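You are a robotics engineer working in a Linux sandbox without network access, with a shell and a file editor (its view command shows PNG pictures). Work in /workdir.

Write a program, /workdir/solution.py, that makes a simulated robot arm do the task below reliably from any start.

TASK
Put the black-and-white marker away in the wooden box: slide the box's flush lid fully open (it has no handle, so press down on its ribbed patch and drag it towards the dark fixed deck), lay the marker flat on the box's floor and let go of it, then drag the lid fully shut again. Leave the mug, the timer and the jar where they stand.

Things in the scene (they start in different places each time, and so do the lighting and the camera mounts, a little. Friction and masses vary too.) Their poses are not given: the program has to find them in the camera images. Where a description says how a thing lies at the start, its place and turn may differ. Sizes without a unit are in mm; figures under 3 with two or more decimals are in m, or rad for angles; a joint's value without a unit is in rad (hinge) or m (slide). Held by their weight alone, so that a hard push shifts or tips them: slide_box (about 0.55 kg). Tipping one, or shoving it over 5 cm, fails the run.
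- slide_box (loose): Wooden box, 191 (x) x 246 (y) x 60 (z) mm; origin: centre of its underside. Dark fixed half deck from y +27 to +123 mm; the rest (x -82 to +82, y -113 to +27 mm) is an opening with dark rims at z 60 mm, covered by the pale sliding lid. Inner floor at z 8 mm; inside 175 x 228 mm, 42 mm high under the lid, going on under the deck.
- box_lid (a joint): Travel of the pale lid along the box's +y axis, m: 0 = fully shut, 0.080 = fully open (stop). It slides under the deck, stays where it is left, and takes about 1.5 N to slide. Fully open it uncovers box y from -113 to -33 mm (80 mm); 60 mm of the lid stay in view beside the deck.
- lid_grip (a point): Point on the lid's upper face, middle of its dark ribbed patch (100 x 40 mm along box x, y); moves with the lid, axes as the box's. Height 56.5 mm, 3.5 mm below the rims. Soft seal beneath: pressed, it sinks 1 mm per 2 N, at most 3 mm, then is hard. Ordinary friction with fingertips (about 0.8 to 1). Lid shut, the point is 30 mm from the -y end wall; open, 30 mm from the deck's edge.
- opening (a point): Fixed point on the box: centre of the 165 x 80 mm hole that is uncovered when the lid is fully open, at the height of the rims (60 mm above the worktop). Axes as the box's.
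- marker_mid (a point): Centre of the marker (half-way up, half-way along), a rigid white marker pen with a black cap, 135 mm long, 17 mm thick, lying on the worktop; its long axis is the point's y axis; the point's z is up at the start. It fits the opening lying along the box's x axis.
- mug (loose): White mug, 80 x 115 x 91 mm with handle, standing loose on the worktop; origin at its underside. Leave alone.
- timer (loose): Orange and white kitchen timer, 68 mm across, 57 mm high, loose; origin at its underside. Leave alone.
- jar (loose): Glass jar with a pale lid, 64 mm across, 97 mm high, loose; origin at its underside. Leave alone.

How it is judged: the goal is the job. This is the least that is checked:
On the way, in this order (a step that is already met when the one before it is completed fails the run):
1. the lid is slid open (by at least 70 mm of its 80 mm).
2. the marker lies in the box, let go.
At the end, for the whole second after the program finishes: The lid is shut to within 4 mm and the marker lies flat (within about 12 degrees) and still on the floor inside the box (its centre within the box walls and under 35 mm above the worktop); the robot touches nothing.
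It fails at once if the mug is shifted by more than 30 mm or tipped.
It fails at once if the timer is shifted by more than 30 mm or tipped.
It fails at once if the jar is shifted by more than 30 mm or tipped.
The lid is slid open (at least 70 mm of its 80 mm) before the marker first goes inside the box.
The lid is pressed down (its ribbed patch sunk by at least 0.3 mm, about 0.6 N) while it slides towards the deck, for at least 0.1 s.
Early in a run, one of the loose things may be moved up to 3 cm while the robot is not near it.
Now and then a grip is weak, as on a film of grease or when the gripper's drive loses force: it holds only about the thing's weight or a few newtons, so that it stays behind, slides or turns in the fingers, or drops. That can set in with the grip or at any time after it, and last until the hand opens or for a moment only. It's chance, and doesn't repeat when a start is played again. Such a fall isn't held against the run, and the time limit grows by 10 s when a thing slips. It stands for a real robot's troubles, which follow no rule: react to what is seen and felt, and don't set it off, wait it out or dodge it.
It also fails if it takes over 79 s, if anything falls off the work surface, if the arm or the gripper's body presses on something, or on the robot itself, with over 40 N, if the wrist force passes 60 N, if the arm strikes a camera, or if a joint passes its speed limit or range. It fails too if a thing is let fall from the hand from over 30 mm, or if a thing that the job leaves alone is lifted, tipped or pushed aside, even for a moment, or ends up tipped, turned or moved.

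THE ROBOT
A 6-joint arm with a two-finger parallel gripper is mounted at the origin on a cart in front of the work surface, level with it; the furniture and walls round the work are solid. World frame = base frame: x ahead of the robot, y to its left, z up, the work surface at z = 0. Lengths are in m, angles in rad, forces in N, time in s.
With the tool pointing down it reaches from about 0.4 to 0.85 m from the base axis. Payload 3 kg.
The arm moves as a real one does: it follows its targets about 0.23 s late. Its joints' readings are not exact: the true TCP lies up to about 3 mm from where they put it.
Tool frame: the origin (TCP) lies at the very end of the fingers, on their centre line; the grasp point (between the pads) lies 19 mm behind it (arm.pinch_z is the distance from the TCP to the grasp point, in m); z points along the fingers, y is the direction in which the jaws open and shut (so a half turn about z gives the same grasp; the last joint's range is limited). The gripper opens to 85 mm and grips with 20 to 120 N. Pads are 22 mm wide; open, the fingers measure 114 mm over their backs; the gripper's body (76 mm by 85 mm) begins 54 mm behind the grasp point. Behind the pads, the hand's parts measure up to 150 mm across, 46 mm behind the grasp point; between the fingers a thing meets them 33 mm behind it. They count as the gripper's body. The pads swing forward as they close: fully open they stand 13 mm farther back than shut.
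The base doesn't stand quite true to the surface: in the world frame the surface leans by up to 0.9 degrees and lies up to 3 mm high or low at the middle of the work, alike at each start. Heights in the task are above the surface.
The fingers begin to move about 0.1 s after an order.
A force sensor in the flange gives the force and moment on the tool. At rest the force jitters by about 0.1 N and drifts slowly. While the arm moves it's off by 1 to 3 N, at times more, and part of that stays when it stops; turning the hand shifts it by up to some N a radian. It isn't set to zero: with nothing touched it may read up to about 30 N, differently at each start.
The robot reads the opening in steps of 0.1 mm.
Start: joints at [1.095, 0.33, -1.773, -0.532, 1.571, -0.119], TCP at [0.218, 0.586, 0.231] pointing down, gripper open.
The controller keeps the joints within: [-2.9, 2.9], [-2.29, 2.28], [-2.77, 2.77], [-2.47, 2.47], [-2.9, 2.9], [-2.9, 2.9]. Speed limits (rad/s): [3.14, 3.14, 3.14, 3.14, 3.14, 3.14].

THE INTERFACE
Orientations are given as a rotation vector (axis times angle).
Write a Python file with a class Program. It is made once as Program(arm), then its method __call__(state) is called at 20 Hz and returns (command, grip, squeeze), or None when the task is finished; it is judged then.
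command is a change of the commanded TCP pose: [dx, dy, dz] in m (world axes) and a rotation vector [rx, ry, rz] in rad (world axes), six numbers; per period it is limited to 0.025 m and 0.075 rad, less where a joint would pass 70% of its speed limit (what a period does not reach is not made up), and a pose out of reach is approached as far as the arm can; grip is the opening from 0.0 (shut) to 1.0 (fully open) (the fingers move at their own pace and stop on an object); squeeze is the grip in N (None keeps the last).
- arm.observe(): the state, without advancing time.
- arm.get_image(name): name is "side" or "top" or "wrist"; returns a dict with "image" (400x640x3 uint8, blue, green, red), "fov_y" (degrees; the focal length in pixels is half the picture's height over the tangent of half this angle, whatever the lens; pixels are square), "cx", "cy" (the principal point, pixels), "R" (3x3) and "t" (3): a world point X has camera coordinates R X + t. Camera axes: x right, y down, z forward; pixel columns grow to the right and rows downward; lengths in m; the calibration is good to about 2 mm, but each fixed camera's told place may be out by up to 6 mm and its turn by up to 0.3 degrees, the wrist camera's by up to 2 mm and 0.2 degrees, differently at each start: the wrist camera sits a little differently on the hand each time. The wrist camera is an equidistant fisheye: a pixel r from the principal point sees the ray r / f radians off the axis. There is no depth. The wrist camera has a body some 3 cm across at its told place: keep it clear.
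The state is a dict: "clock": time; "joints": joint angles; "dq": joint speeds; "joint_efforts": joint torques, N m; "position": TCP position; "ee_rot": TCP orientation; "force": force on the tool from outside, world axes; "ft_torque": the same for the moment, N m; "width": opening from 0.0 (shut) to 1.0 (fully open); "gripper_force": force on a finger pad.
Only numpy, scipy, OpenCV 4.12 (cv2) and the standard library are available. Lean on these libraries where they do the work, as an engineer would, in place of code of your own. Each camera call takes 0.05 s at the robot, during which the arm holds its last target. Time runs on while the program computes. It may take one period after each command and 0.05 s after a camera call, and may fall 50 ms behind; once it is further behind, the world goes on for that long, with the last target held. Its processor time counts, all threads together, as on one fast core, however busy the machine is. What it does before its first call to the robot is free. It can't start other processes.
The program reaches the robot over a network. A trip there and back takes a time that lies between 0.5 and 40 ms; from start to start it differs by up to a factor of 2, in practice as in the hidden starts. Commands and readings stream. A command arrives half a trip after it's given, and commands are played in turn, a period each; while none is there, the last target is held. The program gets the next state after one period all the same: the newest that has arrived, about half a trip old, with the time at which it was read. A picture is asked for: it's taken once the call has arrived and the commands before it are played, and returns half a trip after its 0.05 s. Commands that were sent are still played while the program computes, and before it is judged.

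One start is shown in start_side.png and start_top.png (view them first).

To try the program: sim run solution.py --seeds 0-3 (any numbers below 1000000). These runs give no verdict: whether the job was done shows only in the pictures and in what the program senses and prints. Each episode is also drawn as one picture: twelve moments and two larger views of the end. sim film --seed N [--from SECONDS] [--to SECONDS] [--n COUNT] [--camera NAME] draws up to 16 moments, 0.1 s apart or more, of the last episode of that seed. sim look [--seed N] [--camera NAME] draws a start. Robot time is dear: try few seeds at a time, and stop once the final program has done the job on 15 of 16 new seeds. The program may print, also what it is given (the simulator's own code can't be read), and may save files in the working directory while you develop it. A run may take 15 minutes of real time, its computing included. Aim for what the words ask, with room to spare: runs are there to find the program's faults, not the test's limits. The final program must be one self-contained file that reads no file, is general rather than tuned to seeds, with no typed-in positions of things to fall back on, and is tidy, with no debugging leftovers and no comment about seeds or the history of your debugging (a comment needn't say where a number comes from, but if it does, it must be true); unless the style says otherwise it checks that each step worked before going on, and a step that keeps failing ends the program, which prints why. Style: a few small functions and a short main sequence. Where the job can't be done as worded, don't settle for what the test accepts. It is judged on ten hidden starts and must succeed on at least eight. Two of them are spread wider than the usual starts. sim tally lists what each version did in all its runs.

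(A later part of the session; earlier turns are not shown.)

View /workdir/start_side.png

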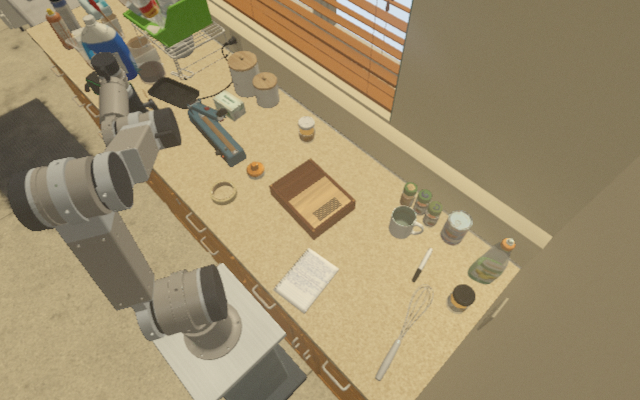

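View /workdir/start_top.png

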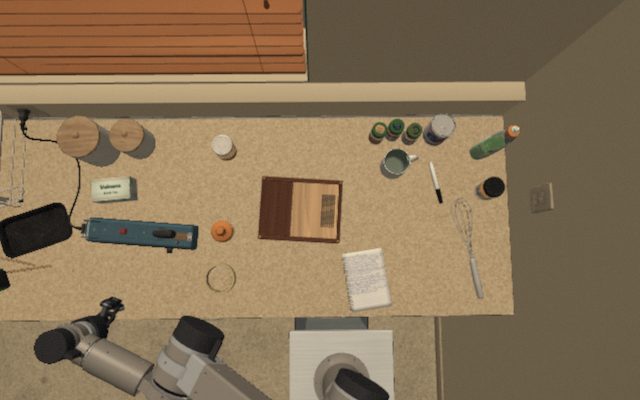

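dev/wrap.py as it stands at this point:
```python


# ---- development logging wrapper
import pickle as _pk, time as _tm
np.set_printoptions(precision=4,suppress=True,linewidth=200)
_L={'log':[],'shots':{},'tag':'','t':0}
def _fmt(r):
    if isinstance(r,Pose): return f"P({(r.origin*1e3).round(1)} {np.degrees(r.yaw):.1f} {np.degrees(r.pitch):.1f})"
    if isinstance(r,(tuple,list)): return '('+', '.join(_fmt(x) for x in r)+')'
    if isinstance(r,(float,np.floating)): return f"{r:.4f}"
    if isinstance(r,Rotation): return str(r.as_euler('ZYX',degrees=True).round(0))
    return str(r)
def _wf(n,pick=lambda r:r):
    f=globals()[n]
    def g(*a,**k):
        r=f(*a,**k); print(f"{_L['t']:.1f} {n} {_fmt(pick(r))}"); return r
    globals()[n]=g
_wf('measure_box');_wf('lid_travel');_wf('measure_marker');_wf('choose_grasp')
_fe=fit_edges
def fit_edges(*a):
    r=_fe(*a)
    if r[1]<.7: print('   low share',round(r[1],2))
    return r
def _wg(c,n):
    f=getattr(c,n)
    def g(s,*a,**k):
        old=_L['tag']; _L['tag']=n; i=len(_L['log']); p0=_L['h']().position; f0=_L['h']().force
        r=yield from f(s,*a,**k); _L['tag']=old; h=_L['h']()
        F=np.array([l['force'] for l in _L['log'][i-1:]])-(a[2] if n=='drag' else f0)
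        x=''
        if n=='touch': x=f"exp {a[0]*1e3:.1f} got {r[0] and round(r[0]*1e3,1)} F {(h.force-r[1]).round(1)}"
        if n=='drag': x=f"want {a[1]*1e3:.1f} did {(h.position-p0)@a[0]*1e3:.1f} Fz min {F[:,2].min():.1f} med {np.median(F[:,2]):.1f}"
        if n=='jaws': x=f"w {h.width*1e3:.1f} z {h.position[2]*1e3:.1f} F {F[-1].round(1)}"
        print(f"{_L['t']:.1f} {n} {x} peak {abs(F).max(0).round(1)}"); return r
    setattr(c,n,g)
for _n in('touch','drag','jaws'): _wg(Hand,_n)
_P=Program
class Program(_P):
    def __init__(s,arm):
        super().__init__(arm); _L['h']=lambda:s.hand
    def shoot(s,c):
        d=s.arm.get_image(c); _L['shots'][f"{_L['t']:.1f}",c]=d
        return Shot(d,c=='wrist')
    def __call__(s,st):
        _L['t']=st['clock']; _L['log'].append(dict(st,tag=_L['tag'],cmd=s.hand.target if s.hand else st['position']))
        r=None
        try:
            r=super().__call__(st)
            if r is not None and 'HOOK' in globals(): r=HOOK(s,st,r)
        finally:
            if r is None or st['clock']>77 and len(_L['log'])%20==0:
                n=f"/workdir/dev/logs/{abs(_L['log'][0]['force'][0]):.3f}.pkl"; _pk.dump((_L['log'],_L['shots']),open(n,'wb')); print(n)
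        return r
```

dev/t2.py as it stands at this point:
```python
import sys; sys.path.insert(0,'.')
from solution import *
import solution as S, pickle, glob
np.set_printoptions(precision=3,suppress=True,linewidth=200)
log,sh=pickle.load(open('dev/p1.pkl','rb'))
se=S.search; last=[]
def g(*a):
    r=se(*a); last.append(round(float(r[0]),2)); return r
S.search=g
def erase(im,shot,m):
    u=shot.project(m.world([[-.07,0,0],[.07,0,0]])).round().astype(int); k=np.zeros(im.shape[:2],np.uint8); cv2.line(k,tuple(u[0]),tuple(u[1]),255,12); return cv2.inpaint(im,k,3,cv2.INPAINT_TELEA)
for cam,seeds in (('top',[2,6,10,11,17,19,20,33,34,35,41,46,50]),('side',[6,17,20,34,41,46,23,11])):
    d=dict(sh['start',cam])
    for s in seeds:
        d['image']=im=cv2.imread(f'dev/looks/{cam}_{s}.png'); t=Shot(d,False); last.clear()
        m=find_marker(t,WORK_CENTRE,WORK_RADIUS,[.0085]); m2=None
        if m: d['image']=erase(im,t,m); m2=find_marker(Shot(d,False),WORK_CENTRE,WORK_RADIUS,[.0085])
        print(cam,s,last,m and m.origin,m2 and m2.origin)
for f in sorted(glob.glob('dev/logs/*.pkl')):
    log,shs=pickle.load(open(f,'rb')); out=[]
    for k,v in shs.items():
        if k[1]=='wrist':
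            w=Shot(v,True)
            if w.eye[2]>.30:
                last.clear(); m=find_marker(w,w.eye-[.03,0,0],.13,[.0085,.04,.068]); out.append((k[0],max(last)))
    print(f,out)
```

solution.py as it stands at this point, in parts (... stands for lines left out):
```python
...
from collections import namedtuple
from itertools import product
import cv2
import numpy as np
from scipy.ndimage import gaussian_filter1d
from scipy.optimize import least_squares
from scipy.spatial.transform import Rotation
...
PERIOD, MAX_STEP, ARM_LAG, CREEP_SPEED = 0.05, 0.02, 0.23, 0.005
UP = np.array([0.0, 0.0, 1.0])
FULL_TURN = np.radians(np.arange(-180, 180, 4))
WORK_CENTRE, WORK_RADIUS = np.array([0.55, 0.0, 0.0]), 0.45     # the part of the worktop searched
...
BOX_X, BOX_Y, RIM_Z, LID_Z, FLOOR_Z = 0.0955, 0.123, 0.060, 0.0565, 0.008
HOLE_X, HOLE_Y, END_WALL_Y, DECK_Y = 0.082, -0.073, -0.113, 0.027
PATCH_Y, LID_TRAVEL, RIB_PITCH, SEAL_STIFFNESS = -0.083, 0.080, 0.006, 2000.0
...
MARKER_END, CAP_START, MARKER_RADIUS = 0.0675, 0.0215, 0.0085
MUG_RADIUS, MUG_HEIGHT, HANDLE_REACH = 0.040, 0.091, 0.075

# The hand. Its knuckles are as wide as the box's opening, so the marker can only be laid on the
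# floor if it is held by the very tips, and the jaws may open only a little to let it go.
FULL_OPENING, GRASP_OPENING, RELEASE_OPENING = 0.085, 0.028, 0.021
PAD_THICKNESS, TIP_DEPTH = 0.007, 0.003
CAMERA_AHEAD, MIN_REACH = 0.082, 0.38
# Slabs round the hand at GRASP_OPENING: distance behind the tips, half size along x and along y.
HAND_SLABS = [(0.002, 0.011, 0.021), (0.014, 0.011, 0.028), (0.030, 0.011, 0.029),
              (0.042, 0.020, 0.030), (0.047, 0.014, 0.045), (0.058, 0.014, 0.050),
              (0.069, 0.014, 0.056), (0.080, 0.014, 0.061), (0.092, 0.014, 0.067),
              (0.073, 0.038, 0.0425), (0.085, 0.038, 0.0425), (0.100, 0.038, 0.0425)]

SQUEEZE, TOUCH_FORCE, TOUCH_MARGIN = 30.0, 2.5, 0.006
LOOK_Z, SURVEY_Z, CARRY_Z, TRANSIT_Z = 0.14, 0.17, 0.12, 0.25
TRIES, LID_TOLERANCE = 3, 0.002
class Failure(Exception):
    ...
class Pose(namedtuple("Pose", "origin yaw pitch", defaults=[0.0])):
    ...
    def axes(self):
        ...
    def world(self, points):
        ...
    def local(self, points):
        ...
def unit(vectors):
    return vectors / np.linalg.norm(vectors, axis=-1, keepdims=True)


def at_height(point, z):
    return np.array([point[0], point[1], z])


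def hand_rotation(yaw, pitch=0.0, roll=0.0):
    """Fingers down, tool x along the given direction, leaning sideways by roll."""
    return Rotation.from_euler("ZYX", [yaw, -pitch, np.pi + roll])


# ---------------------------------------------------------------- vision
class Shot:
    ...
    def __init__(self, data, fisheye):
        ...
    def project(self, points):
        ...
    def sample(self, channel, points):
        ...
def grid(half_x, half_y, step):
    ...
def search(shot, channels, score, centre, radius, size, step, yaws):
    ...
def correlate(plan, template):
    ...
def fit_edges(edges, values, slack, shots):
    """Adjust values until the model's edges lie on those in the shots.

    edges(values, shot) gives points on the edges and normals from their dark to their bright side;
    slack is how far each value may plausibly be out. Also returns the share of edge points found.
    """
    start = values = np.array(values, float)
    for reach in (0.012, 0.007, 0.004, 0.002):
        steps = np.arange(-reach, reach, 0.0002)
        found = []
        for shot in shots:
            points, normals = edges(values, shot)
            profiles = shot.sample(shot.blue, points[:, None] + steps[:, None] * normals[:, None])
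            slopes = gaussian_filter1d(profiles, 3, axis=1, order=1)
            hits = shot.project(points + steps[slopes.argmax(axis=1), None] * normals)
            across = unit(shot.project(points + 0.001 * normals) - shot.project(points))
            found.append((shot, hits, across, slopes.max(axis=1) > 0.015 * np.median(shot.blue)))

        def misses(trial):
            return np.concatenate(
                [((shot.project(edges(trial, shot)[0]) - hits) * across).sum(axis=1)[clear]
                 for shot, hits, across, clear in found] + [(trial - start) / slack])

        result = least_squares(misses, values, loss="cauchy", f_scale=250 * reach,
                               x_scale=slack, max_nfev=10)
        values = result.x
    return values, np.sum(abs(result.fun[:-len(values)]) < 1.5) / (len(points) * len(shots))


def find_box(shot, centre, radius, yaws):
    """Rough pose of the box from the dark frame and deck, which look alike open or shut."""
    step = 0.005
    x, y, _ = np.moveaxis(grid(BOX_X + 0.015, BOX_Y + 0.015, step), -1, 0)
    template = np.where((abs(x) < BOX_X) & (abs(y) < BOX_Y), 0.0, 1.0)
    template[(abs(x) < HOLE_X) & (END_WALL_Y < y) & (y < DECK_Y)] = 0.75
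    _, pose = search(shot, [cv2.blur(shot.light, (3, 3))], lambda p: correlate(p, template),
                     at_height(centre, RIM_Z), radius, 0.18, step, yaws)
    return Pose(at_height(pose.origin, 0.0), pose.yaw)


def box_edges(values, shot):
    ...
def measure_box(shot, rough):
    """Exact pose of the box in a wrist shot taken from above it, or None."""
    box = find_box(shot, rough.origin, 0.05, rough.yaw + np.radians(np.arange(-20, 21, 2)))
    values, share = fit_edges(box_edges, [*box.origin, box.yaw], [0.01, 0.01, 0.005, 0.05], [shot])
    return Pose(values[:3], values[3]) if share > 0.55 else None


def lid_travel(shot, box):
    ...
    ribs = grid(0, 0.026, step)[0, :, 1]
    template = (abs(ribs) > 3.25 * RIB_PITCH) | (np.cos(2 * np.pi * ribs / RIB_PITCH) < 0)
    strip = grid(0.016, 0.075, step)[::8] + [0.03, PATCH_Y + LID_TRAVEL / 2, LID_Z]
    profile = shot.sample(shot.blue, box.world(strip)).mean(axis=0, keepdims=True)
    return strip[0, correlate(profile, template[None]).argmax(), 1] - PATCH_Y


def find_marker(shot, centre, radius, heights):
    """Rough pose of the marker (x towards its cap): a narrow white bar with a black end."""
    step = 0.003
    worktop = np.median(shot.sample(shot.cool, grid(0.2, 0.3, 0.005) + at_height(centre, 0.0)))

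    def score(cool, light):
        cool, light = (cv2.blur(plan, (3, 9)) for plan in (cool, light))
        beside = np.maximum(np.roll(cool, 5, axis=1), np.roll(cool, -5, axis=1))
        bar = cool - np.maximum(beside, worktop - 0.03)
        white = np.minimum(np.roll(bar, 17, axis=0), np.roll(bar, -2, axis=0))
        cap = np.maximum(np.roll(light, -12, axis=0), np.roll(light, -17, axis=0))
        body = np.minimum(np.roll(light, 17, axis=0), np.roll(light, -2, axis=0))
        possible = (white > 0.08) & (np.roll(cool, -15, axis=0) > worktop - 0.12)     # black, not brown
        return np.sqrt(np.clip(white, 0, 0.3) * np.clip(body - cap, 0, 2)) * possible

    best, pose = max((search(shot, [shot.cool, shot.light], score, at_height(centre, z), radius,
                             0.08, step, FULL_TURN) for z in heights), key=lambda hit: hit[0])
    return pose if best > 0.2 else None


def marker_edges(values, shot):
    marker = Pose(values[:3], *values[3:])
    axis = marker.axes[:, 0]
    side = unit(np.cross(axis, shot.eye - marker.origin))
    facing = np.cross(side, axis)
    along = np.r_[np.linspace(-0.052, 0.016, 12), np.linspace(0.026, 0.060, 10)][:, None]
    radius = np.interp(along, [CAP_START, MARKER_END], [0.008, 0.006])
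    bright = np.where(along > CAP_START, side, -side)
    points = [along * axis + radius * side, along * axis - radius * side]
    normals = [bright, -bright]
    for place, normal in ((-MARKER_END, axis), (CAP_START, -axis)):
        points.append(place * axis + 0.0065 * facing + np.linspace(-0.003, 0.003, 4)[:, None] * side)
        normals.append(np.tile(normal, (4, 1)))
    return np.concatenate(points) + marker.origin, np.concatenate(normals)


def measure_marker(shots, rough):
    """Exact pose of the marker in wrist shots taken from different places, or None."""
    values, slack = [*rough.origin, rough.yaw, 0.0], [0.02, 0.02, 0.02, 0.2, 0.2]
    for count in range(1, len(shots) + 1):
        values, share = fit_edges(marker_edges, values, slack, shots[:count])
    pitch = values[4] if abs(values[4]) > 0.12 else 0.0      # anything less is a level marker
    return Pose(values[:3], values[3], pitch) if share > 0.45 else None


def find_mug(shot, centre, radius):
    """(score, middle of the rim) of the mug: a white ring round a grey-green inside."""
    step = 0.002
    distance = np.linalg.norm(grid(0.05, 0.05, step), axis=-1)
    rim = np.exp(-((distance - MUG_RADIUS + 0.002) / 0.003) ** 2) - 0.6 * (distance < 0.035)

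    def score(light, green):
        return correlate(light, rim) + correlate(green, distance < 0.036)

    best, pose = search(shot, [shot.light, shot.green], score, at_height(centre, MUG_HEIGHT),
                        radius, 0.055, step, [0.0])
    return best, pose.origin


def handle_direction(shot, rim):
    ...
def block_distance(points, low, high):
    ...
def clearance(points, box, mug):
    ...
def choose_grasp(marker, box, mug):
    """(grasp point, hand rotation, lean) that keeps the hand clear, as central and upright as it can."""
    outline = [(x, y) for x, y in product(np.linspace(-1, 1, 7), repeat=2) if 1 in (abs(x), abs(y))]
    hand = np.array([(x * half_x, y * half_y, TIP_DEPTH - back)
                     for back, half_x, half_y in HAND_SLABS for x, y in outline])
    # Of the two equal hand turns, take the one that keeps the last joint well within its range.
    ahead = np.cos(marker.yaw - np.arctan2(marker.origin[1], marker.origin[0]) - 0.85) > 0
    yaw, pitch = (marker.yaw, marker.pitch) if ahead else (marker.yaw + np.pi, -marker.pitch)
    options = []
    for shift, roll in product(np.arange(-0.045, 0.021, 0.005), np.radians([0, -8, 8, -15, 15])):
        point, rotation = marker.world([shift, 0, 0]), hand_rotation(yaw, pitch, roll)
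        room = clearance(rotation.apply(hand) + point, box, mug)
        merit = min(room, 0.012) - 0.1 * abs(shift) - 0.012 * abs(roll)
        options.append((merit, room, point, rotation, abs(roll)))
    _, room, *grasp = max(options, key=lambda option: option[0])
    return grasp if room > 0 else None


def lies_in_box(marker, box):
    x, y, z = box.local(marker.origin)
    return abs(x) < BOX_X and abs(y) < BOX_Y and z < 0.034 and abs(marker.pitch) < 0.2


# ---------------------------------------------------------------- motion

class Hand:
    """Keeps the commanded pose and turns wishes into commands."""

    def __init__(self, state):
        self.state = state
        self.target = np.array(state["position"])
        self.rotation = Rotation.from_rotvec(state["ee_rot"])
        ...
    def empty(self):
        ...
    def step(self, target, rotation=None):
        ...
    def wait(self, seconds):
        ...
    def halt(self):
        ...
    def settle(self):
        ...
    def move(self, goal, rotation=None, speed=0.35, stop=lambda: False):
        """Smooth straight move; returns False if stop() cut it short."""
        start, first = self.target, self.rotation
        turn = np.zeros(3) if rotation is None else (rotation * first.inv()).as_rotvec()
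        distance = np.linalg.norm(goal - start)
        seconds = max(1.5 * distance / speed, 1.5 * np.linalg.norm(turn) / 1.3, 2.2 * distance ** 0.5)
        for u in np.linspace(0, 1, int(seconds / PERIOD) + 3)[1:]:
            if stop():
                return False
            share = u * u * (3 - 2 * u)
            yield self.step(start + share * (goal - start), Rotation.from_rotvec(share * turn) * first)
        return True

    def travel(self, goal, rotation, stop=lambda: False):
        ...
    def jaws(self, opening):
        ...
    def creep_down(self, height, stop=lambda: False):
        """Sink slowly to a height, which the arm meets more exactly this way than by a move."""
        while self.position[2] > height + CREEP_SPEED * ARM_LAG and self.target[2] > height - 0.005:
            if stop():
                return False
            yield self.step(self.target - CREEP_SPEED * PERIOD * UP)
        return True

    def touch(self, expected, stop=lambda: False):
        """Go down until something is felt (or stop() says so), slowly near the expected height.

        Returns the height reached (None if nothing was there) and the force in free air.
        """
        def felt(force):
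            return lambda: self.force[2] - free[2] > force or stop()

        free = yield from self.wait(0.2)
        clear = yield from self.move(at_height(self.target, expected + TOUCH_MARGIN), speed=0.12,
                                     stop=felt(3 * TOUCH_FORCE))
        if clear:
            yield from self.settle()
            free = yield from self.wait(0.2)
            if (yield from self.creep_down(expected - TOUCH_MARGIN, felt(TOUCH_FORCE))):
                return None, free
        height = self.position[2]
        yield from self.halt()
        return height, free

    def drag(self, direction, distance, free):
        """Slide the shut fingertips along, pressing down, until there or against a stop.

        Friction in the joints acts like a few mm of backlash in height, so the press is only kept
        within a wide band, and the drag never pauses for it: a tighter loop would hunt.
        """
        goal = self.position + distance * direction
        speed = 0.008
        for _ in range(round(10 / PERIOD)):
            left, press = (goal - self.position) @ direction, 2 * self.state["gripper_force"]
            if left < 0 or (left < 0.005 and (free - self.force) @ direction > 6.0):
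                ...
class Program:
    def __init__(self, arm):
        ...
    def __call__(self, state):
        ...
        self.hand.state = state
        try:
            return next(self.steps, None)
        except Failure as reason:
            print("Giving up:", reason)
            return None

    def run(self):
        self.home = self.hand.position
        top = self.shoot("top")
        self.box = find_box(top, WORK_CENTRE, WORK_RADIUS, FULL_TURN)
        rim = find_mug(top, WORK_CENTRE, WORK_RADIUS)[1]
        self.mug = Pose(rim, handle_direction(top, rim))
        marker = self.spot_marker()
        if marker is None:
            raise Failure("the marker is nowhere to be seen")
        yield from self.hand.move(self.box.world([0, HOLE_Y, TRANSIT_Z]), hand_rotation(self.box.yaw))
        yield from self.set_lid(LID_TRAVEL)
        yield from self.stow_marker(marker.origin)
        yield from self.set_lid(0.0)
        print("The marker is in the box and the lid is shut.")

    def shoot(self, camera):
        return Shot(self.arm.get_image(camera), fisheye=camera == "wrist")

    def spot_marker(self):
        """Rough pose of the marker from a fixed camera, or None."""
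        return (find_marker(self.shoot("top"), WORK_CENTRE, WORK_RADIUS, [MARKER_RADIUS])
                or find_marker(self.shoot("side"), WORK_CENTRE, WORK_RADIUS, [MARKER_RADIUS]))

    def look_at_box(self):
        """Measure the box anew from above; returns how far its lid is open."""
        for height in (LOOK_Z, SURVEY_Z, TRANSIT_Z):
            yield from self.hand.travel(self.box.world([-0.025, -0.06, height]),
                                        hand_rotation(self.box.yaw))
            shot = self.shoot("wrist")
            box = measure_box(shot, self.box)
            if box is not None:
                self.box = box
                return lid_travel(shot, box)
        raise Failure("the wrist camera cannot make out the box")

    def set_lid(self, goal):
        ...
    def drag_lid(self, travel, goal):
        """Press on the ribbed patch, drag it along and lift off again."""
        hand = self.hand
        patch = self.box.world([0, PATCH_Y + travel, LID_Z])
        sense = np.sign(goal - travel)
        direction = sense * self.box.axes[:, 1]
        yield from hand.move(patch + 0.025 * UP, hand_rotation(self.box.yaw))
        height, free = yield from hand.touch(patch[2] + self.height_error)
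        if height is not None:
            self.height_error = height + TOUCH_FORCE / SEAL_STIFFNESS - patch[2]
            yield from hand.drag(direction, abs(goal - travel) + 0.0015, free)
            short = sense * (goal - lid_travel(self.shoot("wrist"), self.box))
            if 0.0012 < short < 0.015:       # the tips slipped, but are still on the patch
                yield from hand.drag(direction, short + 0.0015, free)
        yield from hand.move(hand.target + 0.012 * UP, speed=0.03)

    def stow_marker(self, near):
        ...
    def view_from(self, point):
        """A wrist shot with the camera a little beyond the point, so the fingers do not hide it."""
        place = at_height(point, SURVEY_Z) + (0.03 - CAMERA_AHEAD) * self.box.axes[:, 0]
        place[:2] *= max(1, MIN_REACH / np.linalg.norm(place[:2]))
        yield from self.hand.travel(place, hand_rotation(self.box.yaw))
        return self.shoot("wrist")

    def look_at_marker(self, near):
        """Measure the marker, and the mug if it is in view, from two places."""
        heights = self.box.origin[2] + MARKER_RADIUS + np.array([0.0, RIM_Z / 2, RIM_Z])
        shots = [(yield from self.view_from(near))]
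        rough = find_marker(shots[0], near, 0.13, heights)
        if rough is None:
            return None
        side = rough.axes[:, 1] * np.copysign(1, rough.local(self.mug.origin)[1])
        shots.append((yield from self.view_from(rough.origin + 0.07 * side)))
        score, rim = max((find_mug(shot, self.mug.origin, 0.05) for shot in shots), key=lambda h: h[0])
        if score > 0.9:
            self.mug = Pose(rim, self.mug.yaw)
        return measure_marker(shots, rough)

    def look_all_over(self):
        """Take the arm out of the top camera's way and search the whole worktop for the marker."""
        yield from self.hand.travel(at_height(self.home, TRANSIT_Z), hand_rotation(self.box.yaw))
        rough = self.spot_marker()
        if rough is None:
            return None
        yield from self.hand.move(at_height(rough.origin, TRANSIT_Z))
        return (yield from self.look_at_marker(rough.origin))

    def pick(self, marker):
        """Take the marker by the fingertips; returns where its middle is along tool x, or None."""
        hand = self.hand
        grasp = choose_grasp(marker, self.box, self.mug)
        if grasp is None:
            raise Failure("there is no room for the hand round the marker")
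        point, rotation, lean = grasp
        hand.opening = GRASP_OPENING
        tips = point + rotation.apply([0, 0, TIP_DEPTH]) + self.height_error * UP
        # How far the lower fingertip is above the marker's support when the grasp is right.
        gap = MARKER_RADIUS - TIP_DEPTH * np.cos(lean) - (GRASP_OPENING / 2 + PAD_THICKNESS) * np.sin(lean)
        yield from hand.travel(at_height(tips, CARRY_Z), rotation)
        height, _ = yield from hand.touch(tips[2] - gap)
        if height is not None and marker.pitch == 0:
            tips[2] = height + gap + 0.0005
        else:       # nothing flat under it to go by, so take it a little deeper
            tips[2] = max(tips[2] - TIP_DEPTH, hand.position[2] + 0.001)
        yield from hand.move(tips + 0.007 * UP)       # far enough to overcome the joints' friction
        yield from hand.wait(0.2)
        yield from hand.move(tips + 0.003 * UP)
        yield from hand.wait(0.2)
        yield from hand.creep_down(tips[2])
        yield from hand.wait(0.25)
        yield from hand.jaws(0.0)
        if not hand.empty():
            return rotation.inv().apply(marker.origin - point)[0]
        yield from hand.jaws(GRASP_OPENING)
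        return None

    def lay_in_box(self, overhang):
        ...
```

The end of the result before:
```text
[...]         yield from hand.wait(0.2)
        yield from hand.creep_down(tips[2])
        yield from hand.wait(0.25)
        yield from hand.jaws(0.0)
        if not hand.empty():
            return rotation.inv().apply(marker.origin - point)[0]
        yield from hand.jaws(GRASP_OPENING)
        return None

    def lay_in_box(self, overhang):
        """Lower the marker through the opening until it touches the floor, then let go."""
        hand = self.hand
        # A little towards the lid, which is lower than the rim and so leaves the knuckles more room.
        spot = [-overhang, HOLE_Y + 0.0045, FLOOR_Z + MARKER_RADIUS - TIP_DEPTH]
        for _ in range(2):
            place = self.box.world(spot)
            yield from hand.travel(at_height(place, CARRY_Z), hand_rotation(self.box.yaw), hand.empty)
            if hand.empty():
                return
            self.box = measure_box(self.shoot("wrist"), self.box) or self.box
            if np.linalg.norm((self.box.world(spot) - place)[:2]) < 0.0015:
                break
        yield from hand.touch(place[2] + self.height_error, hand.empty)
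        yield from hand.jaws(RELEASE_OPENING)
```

```bash
cd /workdir; python3 - <<'E'
s=open('solution.py').read()
def rep(a,b,new):
    global s
    i=s.index(a); j=s.index(b,i); s=s[:i]+new+s[j:]
rep("def find_marker(","def marker_edges(",'''def find_marker(shot, centre, radius, heights):
    """Rough pose of the marker (x towards its cap): a narrow white bar with a black end."""
    step = 0.003
    worktop = np.median(shot.sample(shot.cool, grid(0.2, 0.3, 0.005) + at_height(centre, 0.0)))

    def at(plan, x, y=0.0):
        return np.roll(plan, (-round(x / step), -round(y / step)), axis=(0, 1))

    def score(cool, light):
        cool, light = (cv2.blur(plan, (3, 9)) for plan in (cool, light))
        beside = np.maximum(at(cool, 0, -0.015), at(cool, 0, 0.015))
        bar = cool - np.maximum(beside, worktop - 0.03)
        white = np.minimum(at(bar, -0.051), at(bar, 0.006))
        body = np.minimum(at(light, -0.051), at(light, 0.006))
        cap = np.maximum(at(light, 0.036), at(light, 0.051))
        possible = (white > 0.08) & (at(cool, 0.045) > worktop - 0.12)      # the cap is not brown
        return np.sqrt(np.clip(white, 0, 0.3) * np.clip(body - cap, 0, 2)) * possible

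    best, pose = best_of(search(shot, [shot.cool, shot.light], score, at_height(centre, z), radius,
                                0.08, step, FULL_TURN) for z in heights)
    return pose if best > 0.2 else None


''')
rep("def measure_marker(","def find_mug(",'''def measure_marker(shots, rough, heights):
    """Exact pose of the marker in two wrist shots, or None; rough comes from the first shot."""
    ray = rough.origin - shots[0].eye
    starts = [shots[0].eye + ray * (z - shots[0].eye[2]) / ray[2] for z in heights]
    share, values = best_of(fit_edges(marker_edges, [*start, rough.yaw, 0.0],
                                      [0.02, 0.02, 0.02, 0.2, 0.2], shots) for start in starts)
    pitch = values[4] if abs(values[4]) > 0.12 else 0.0      # anything less is a level marker
    return Pose(values[:3], values[3], pitch) if share > 0.45 else None


''')
s=s.replace('''def hand_rotation(''','''def best_of(scored):
    return max(scored, key=lambda entry: entry[0])


def hand_rotation(''')
s=s.replace("    return values, np.sum(abs(result.fun[:-len(values)]) < 1.5) / (len(points) * len(shots))","    return np.sum(abs(result.fun[:-len(values)]) < 1.5) / (len(points) * len(shots)), values")
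s=s.replace("slack is how far each value may plausibly be out. Also returns the share of edge points found.","slack is how far each value may plausibly be out. Returns (share of points found, values).")
s=s.replace("values, share = fit_edges(box_edges","share, values = fit_edges(box_edges")
s=s.replace("max(options, key=lambda option: option[0])","best_of(options)")
s=s.replace("max((find_mug(shot, self.mug.origin, 0.05) for shot in shots), key=lambda h: h[0])","best_of(find_mug(shot, self.mug.origin, 0.05) for shot in shots)")
s=s.replace("measure_marker(shots, rough)\n\n","measure_marker(shots, rough, heights)\n\n")
s=s.replace('''"""Rough pose of the box from the dark frame and deck, which look alike open or shut."""''','''"""Rough pose of the box: a dark frame and deck round a pale panel."""''')
s=s.replace('''"""(grasp point, hand rotation, lean) that keeps the hand clear, as central and upright as it can."""''','''"""The most central, upright (point, hand rotation, lean) that keeps the hand clear, or None."""''')
rep("    def touch(","    def drag(",'''    def touch(self, expected, stop=lambda: False):
        """Go down until something is felt (or stop() says so), slowly near the expected height.

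        Returns the height reached (None if nothing was there) and the force in free air.
        """
        def felt(force):
            return lambda: self.force[2] - free[2] > force or stop()

        free = yield from self.wait(0.2)
        above = at_height(self.target, expected + TOUCH_MARGIN)
        for _ in range(2):      # the sensor errs at speed, so an early push has to be felt twice
            if (yield from self.move(above, speed=0.12, stop=felt(3 * TOUCH_FORCE))):
                break
            yield from self.halt()
            yield from self.wait(0.3)
        else:
            return self.position[2], free
        yield from self.settle()
        free = yield from self.wait(0.2)
        if (yield from self.creep_down(expected - TOUCH_MARGIN, felt(TOUCH_FORCE))):
            return None, free
        height = self.position[2]
        yield from self.halt()
        return height, free

''')
s=s.replace('''    def touch(self''','''    def rise_to(self, goal):
        """Lift off a contact to a point just above it, overshooting to beat the joints' friction."""
        for excess in (0.007, 0.003):
            yield from self.move(goal + excess * UP)
            yield from self.wait(0.2)
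        yield from self.creep_down(goal[2])
        yield from self.wait(0.25)

    def touch(self''')
rep("    def run(","    def shoot(",'''    def run(self):
        marker = self.survey()
        yield from self.come_over()
        yield from self.set_lid(LID_TRAVEL)
        yield from self.stow_marker(marker.origin)
        yield from self.set_lid(0.0)
        print("The marker is in the box and the lid is shut.")

    def survey(self):
        """Find the box, the mug and the marker roughly, while the arm is still out of the way."""
        self.home = at_height(self.hand.position, TRANSIT_Z)
        top = self.shoot("top")
        self.box = find_box(top, WORK_CENTRE, WORK_RADIUS, FULL_TURN)
        _, rim = find_mug(top, WORK_CENTRE, WORK_RADIUS)
        self.mug = Pose(rim, handle_direction(top, rim))
        marker = self.spot_marker()
        if marker is None:
            raise Failure("the marker is nowhere to be seen")
        return marker

    def come_over(self):
        yield from self.hand.move(self.box.world([0, HOLE_Y, TRANSIT_Z]), self.square)

    @property
    def square(self):
        """The hand's rotation over the box: jaws along the lid's travel."""
        return hand_rotation(self.box.yaw)

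''')
s=s.replace('''height]),
                                        hand_rotation(self.box.yaw))''','''height]), self.square)''')
i=s.index("    def shoot("); s=s[:i]+s[i:].replace("hand_rotation(self.box.yaw)","self.square")
s=s.replace("at_height(self.home, TRANSIT_Z)","self.home").replace("yield from self.hand.move(at_height(rough.origin, TRANSIT_Z))","yield from self.come_over()")
s=s.replace("        place[:2] *= max(1, MIN_REACH / np.linalg.norm(place[:2]))\n","        reach = np.linalg.norm(place[:2])\n        place[:2] *= np.clip(reach, *SURVEY_REACH) / reach\n")
s=s.replace("CAMERA_AHEAD, MIN_REACH = 0.082, 0.38","CAMERA_AHEAD, SURVEY_REACH = 0.082, (0.38, 0.72)")
rep("        yield from hand.move(tips + 0.007","        yield from hand.jaws(0.0)","        yield from hand.rise_to(tips)\n")
s=s.replace('''        gap = MARKER_RADIUS - TIP_DEPTH * np.cos(lean) - (GRASP_OPENING / 2 + PAD_THICKNESS) * np.sin(lean)
''','''        gap = (MARKER_RADIUS - TIP_DEPTH * np.cos(lean)
               - (GRASP_OPENING / 2 + PAD_THICKNESS) * np.sin(lean))
''')
s=s.replace("3, 0.002\n","3, 0.0015\n").replace("       # the tips slipped","      # the tips slipped")
s=s.replace("Keeps the commanded pose and turns wishes into commands.","Keeps the commanded pose and breaks motions into per-period commands.")
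open('solution.py','w').write(s)
w=open('dev/wrap.py').read().replace("if r[1]<.7: print('   low share',round(r[1],2))","pass")
open('dev/wrap.py','w').write(w)
E
cat > dev/t4.py <<'E'
import sys; sys.path.insert(0,'.')
from solution import *
import solution as S, pickle, glob,time
np.set_printoptions(precision=4,suppress=True,linewidth=200)
fe=S.fit_edges; last=[]
def f(*a):
    r=fe(*a); last.append((round(float(r[0]),2),round(r[1][2]*1e3),round(np.degrees(r[1][4])))); return r
S.fit_edges=f
H=np.array([.007,.037,.067])
for fn in sorted(glob.glob('dev/logs/*.pkl')):
    log,shs=pickle.load(open(fn,'rb'))
    ws=[(k[0],Shot(v,True)) for k,v in shs.items() if k[1]=='wrist']; ws=[w for w in ws if w[1].eye[2]>.3]
    for (k,a),(_,b) in zip(ws[::2],ws[1::2]):
        last.clear(); r=find_marker(a,a.eye-[.03,0,0],.13,H); t=time.process_time(); m=r and measure_marker([a,b],r,H)
        print(fn[9:],k,m and (m.origin*1e3).round(1),last,round(time.process_time()-t,2))
E
python3 dev/t4.py; awk 'length>101' solution.py; wc -l solution.py
```

```text
0.308.pkl 16.5 [ 433.6 -286.    10.8] [(0.76, 11, 1), (0.76, 11, 2), (0.81, 11, 1)] 0.95
0.308.pkl 33.9 [571.7  58.4  66.9] [(0.62, 1, 3), (0.73, 67, -2), (0.73, 67, -2)] 0.9
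0.308.pkl 43.2 [571.5  58.5  66.7] [(0.58, 25, 38), (0.82, 67, -1), (0.83, 67, -1)] 0.83
0.308.pkl 59.6 [568.3 -18.7  16.2] [(0.95, 16, 1), (0.94, 16, 1), (0.66, 13, 11)] 0.86
0.328.pkl 16.1 [ 475.5 -224.8    9.8] [(0.79, 10, 0), (0.78, 10, 0), (0.79, 10, 0)] 0.95
0.328.pkl 32.8 None [] 0.0
1.430.pkl 16.5 [ 395.  -326.4   10.1] [(0.78, 10, 1), (0.78, 10, 1), (0.78, 10, 1)] 0.97
1.430.pkl 35.5 [507.5 120.6  13.4] [(1.0, 13, 2), (0.94, 14, 1), (0.7, 12, 9)] 0.86
1.489.pkl 15.7 [ 406.6 -213.3    8.4] [(0.78, 8, 0), (0.78, 9, 0), (0.79, 8, 0)] 0.93
1.489.pkl 31.2 [491.6  75.3  41.2] [(0.9, 41, 25), (0.86, 42, 25), (0.67, 50, 14)] 0.9
1.489.pkl 52.6 [469.2  78.3  14.7] [(0.94, 15, 1), (0.95, 15, 0), (0.92, 15, 0)] 0.61
2.157.pkl 15.3 [ 591.9 -157.2    9.2] [(0.77, 9, 0), (0.76, 9, 0), (0.76, 9, 0)] 0.65
2.157.pkl 33.1 [634.9  38.2  15.4] [(0.96, 15, 0), (0.98, 15, 0), (0.72, 12, 10)] 0.69
3.593.pkl 16.0 [ 397.4 -322.2    7.9] [(0.79, 8, 5), (0.79, 8, 5), (0.58, 17, 10)] 0.65
3.593.pkl 33.7 [ 564.7 -102.7   17.8] [(0.92, 18, 1), (0.92, 18, 0), (0.64, 15, 7)] 0.57
4.310.pkl 16.3 [ 477.6 -125.7    9.5] [(0.82, 9, 0), (0.83, 10, 0), (0.81, 9, 0)] 0.8
4.310.pkl 32.2 [505.2 -86.7   7.8] [(0.68, 8, 1), (0.44, 9, -4), (0.43, 56, 0)] 0.69
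4.310.pkl 50.1 [603.5   3.3  14.9] [(0.81, 15, 1), (0.81, 15, 1), (0.63, 18, -4)] 0.53
4.700.pkl 15.8 [ 591.9 -188.6    9.9] [(0.79, 10, 1), (0.77, 11, 2), (0.77, 10, 1)] 0.66
4.700.pkl 34.0 [638.1  16.6  17.2] [(0.87, 17, 1), (0.86, 17, 2), (0.86, 17, 1)] 0.62
5.872.pkl 15.8 [ 586.5 -263.4   11.5] [(0.74, 11, 1), (0.74, 12, 1), (0.69, 24, -14)] 0.64
5.872.pkl 36.8 [619.2  -4.7  16.3] [(0.93, 16, 1), (0.93, 16, 1), (0.93, 16, 1)] 0.59
5.896.pkl 24.2 [ 551.3 -324.5   12. ] [(0.76, 12, 1), (0.77, 12, 1), (0.77, 12, 1)] 0.65
5.896.pkl 42.2 [632.5 -44.7  17.8] [(0.96, 18, 0), (0.96, 18, 0), (0.64, 14, 10)] 0.7
7.983.pkl 16.0 [ 470.4 -293.6    9.5] [(0.77, 9, 2), (0.78, 10, 2), (0.78, 9, 2)] 0.62
7.983.pkl 36.2 [560.2 -83.3  13.1] [(1.0, 13, 3), (1.0, 13, 3), (0.69, 12, 11)] 0.69
8.287.pkl 16.3 [ 391.3 -306.6   11.1] [(0.76, 11, 1), (0.76, 11, 1), (0.76, 11, 1)] 0.72
8.287.pkl 35.2 [651.2  17.3  15.4] [(0.93, 15, 1), (0.93, 15, 1), (0.92, 15, 1)] 0.61
8.633.pkl 15.8 [ 434.7 -159.9   10.4] [(0.77, 11, 0), (0.79, 10, 0), (0.79, 10, 0)] 0.61
8.633.pkl 33.9 [538.9  -7.5  17. ] [(0.89, 17, 0), (0.89, 17, 0), (0.89, 17, 0)] 0.56
9.465.pkl 16.6 [ 483.6 -306.9   10.9] [(0.77, 11, -1), (0.77, 11, 0), (0.78, 11, -1)] 0.65
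9.465.pkl 34.2 [582.4 -83.4  16.2] [(0.9, 16, 1), (0.89, 16, 1), (0.92, 16, 1)] 0.66
9.677.pkl 15.3 [ 476.1 -168.6    8.1] [(0.77, 8, 2), (0.77, 8, 2), (0.79, 8, 1)] 0.68
9.677.pkl 31.3 [573.1 -72.7  14.4] [(0.91, 14, 2), (0.88, 15, 2), (0.92, 14, 2)] 0.77
        seconds = max(1.5 * distance / speed, 1.5 * np.linalg.norm(turn) / 1.3, 2.2 * distance ** 0.5)
            yield self.step(start + share * (goal - start), Rotation.from_rotvec(share * turn) * first)
649 solution.py
```

```bash
cd /workdir; python3 - <<'E'
s=open('solution.py').read()
i=s.index("    share, values = best_of(fit_edges(marker_edges"); j=s.index("    return Pose(values[:3], values[3], pitch)")
s=s[:i]+'''    fits = [fit_edges(marker_edges, [*start, rough.yaw, 0.0], [0.02, 0.02, 0.02, 0.2, 0.2], shots)
            for start in starts]
    share, values = max(fits, key=lambda fit: fit[0] - 0.3 * abs(fit[1][4]))    # level is likelier
    pitch = values[4] if abs(values[4]) > 0.17 else 0.0     # a marker propped on a rim is steeper
'''+s[j:]
s=s.replace("z < 0.034 and abs(marker.pitch) < 0.2","z < 0.034 and marker.pitch == 0")
s=s.replace("max(1.5 * distance / speed, 1.5 * np.linalg.norm(turn) / 1.3, 2.2 * distance ** 0.5)","max(1.5 * distance / speed, 1.15 * np.linalg.norm(turn), 2.2 * distance ** 0.5)")
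s=s.replace('''            share = u * u * (3 - 2 * u)
            yield self.step(start + share * (goal - start), Rotation.from_rotvec(share * turn) * first)''','''            s = u * u * (3 - 2 * u)
            yield self.step(start + s * (goal - start), Rotation.from_rotvec(s * turn) * first)''')
open('solution.py','w').write(s)
E
grep -n "^def \|^class \|    def " solution.py | awk -F'[ (]+' '{print $2,$3}' | tr '\n' ';'; echo; sim run solution.py --seeds 200-207
```

```text
Failure Exception):;Pose namedtuple;def axes;def world;def local;unit vectors):;at_height point,;best_of scored):;hand_rotation yaw,;Shot: ;def __init__;def project;def sample;grid half_x,;search shot,;correlate plan,;fit_edges edges,;def misses;find_box shot,;box_edges values,;measure_box shot,;lid_travel shot,;find_marker shot,;def at;def score;marker_edges values,;measure_marker shots,;find_mug shot,;def score;handle_direction shot,;block_distance points,;clearance points,;choose_grasp marker,;lies_in_box marker,;Hand: ;def __init__;def empty;def step;def wait;def halt;def settle;def move;def travel;def jaws;def creep_down;def rise_to;def touch;def felt;def drag;Program: ;def __init__;def __call__;def run;def survey;def come_over;def square;def shoot;def spot_marker;def look_at_box;def set_lid;def drag_lid;def stow_marker;def view_from;def look_at_marker;def look_all_over;def pick;def lay_in_box;
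seed 200: ran (50.91 s, 0.77 s of it while the program computed)
  peaks (forces smoothed over 0.04 s; joint_speed as a share of its limit): {'wrist_N': 18.36, 'joint_speed': 0.25}
  printed:
    The marker is in the box and the lid is shut.
seed 201: ran (50.14 s, 0.79 s of it while the program computed)
  peaks (forces smoothed over 0.04 s; joint_speed as a share of its limit): {'wrist_N': 13.52, 'joint_speed': 0.45}
  printed:
    The marker is in the box and the lid is shut.
seed 202: ran (48.78 s, 0.62 s of it while the program computed)
  peaks (forces smoothed over 0.04 s; joint_speed as a share of its limit): {'wrist_N': 15.8, 'joint_speed': 0.53}
  printed:
    The marker is in the box and the lid is shut.
seed 203: ran (48.75 s, 0.65 s of it while the program computed)
  peaks (forces smoothed over 0.04 s; joint_speed as a share of its limit): {'wrist_N': 22.86, 'joint_speed': 0.5}
  printed:
    The marker is in the box and the lid is shut.
seed 204: ran (51.0 s, 0.65 s of it while the program computed)
  peaks (forces smoothed over 0.04 s; joint_speed as a share of its limit): {'wrist_N': 21.5, 'joint_speed': 0.55}
  printed:
    The marker is in the box and the lid is shut.
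seed 205: ran (50.42 s, 0.67 s of it while the program computed)
  peaks (forces smoothed over 0.04 s; joint_speed as a share of its limit): {'wrist_N': 21.31, 'joint_speed': 0.51}
  printed:
    The marker is in the box and the lid is shut.
seed 206: ran (49.63 s, 0.57 s of it while the program computed)
  peaks (forces smoothed over 0.04 s; joint_speed as a share of its limit): {'wrist_N': 18.76, 'joint_speed': 0.37}
  printed:
    The marker is in the box and the lid is shut.
seed 207: ran (50.08 s, 0.57 s of it while the program computed)
  peaks (forces smoothed over 0.04 s; joint_speed as a share of its limit): {'wrist_N': 18.1, 'joint_speed': 0.33}
  printed:
    The marker is in the box and the lid is shut.
seed 200 drawn, picture: /workdir/pics/film_35_200.png
seed 201 drawn, picture: /workdir/pics/film_35_201.png
seed 202 drawn, picture: /workdir/pics/film_35_202.png
seed 203 drawn, picture: /workdir/pics/film_35_203.png
seed 204 drawn, picture: /workdir/pics/film_35_204.png
seed 205 drawn, picture: /workdir/pics/film_35_205.png
seed 206 drawn, picture: /workdir/pics/film_35_206.png
seed 207 drawn, picture: /workdir/pics/film_35_207.png
8 run
```

```bash
cd /workdir; sim run solution.py --seeds 208-215; sim tally; python3 - <<'E'
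import cv2,glob,numpy as np
ims=[]
for s in range(200,216):
    f=glob.glob(f'pics/film_*_{s}.png')[0]; im=cv2.imread(f)
    t=np.hstack([im[450:675,0:300],cv2.resize(im[675:,:600],(300,225)),cv2.resize(im[775:1040,750:1100],(300,225))]); cv2.putText(t,str(s),(5,215),0,.7,(0,0,255),2); ims.append(t)
cv2.imwrite('m.png',np.vstack([np.hstack(ims[i:i+2]) for i in range(0,16,2)]))
E
```

View /workdir/m.png

```text
seed 208: ran (50.24 s, 0.75 s of it while the program computed)
  peaks (forces smoothed over 0.04 s; joint_speed as a share of its limit): {'wrist_N': 27.04, 'joint_speed': 0.24}
  printed:
    The marker is in the box and the lid is shut.
seed 209: ran (48.62 s, 0.83 s of it while the program computed)
  peaks (forces smoothed over 0.04 s; joint_speed as a share of its limit): {'wrist_N': 22.94, 'joint_speed': 0.21}
  printed:
    The marker is in the box and the lid is shut.
seed 210: ran (49.15 s, 0.7 s of it while the program computed)
  peaks (forces smoothed over 0.04 s; joint_speed as a share of its limit): {'wrist_N': 21.11, 'joint_speed': 0.54}
  printed:
    The marker is in the box and the lid is shut.
seed 211: ran (47.9 s, 0.75 s of it while the program computed)
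  peaks (forces smoothed over 0.04 s; joint_speed as a share of its limit): {'wrist_N': 17.63, 'joint_speed': 0.3}
  printed:
    The marker is in the box and the lid is shut.
seed 212: ran (51.12 s, 0.84 s of it while the program computed)
  peaks (forces smoothed over 0.04 s; joint_speed as a share of its limit): {'wrist_N': 17.63, 'joint_speed': 0.5}
  printed:
    The marker is in the box and the lid is shut.
seed 213: ran (52.16 s, 0.67 s of it while the program computed)
  peaks (forces smoothed over 0.04 s; joint_speed as a share of its limit): {'wrist_N': 17.35, 'joint_speed': 0.51}
  printed:
    The marker is in the box and the lid is shut.
seed 214: ran (47.56 s, 0.81 s of it while the program computed)
  peaks (forces smoothed over 0.04 s; joint_speed as a share of its limit): {'wrist_N': 21.15, 'joint_speed': 0.31}
  printed:
    The marker is in the box and the lid is shut.
seed 215: ran (50.9 s, 0.82 s of it while the program computed)
  peaks (forces smoothed over 0.04 s; joint_speed as a share of its limit): {'wrist_N': 21.61, 'joint_speed': 0.53}
  printed:
    The marker is in the box and the lid is shut.
seed 208 drawn, picture: /workdir/pics/film_43_208.png
seed 209 drawn, picture: /workdir/pics/film_43_209.png
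seed 210 drawn, picture: /workdir/pics/film_43_210.png
seed 211 drawn, picture: /workdir/pics/film_43_211.png
seed 212 drawn, picture: /workdir/pics/film_43_212.png
seed 213 drawn, picture: /workdir/pics/film_43_213.png
seed 214 drawn, picture: /workdir/pics/film_43_214.png
seed 215 drawn, picture: /workdir/pics/film_43_215.png
8 run
versions 1-1: 1 runs
version 2, dev/probe.py: 1 runs, on seeds 4; peak wrist force 14 N, highest fall 0 mm, largest shift of a thing to be left alone 0 mm
version 3, dev/run.py: 1 runs, on seeds 4; peak wrist force 26 N, highest fall 0 mm, largest shift of a thing to be left alone 0 mm
version 4, dev/run.py: 2 runs, on seeds 16,44; peak wrist force 21 N, highest fall 0 mm, largest shift of a thing to be left alone 0 mm
version 5, dev/run.py: 4 runs, on seeds 29-32; peak wrist force 33 N, highest fall 0 mm, largest shift of a thing to be left alone 0 mm
version 6, dev/run.py: 2 runs, on seeds 14,40; peak wrist force 15 N, highest fall 0 mm, largest shift of a thing to be left alone 0 mm
version 7, dev/run.py: 8 runs, on seeds 100-107; peak wrist force 27 N, highest fall 0 mm, largest shift of a thing to be left alone 0 mm
version 8, dev/run.py: 4 runs, on seeds 103-106; peak wrist force 18 N, highest fall 0 mm, largest shift of a thing to be left alone 0 mm
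version 9, dev/run.py: 1 runs, on seeds 0; peak wrist force 22 N, highest fall 36 mm, largest shift of a thing to be left alone 0 mm
version 10, dev/run.py: 1 runs, on seeds 2; peak wrist force 21 N, highest fall 39 mm, largest shift of a thing to be left alone 0 mm
version 11, dev/run.py: 1 runs, on seeds 5; peak wrist force 13 N, highest fall 8 mm, largest shift of a thing to be left alone 0 mm
version 12, dev/run.py: 1 runs, on seeds 8; peak wrist force 21 N, highest fall 2 mm, largest shift of a thing to be left alone 0 mm
version 13, solution.py as it stands: 16 runs, on seeds 200-215; peak wrist force 27 N, highest fall 0 mm, largest shift of a thing to be left alone 0 mm
```

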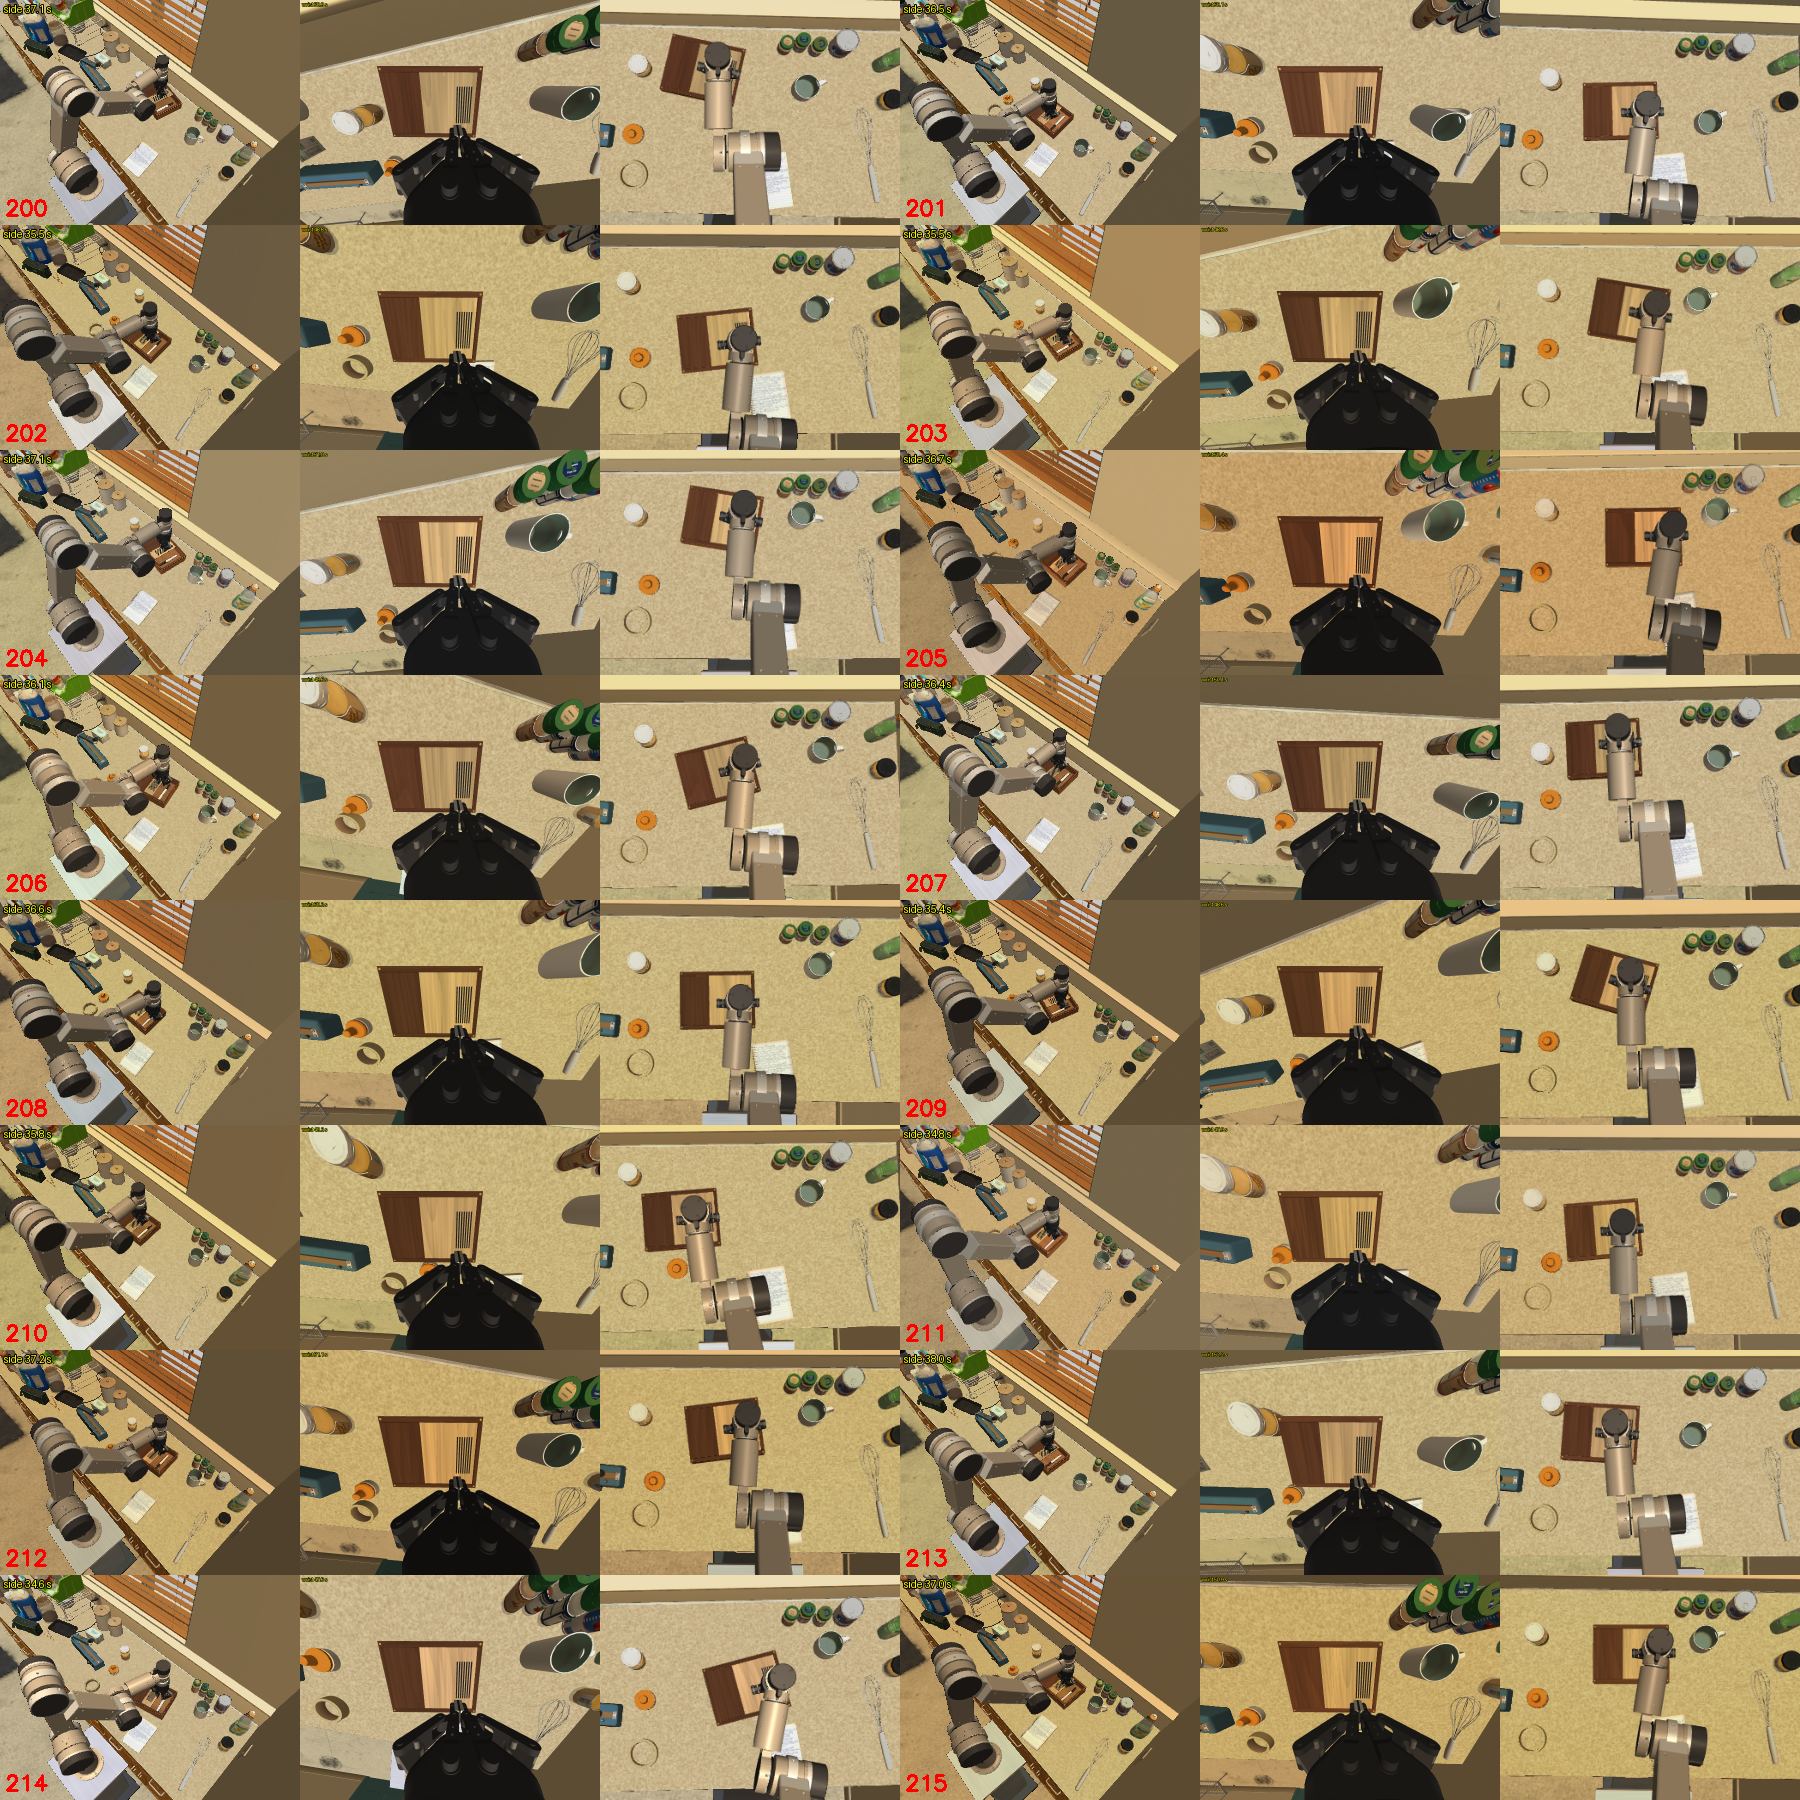

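```bash
cd /workdir; grep -n -i "seed\|open(\|pickle\|debug\|todo" solution.py; grep -n "print(\|^import\|^from" solution.py; python3 -m pyflakes solution.py 2>&1 | head -3; rm -rf m.png __pycache__
```

```text
6:from collections import namedtuple
7:from itertools import product
9:import cv2
10:import numpy as np
11:from scipy.ndimage import gaussian_filter1d
12:from scipy.optimize import least_squares
13:from scipy.spatial.transform import Rotation
483:            print("Giving up:", reason)
492:        print("The marker is in the box and the lid is shut.")
567:                    print("The marker left the hand at the opening and is out of sight: "
```

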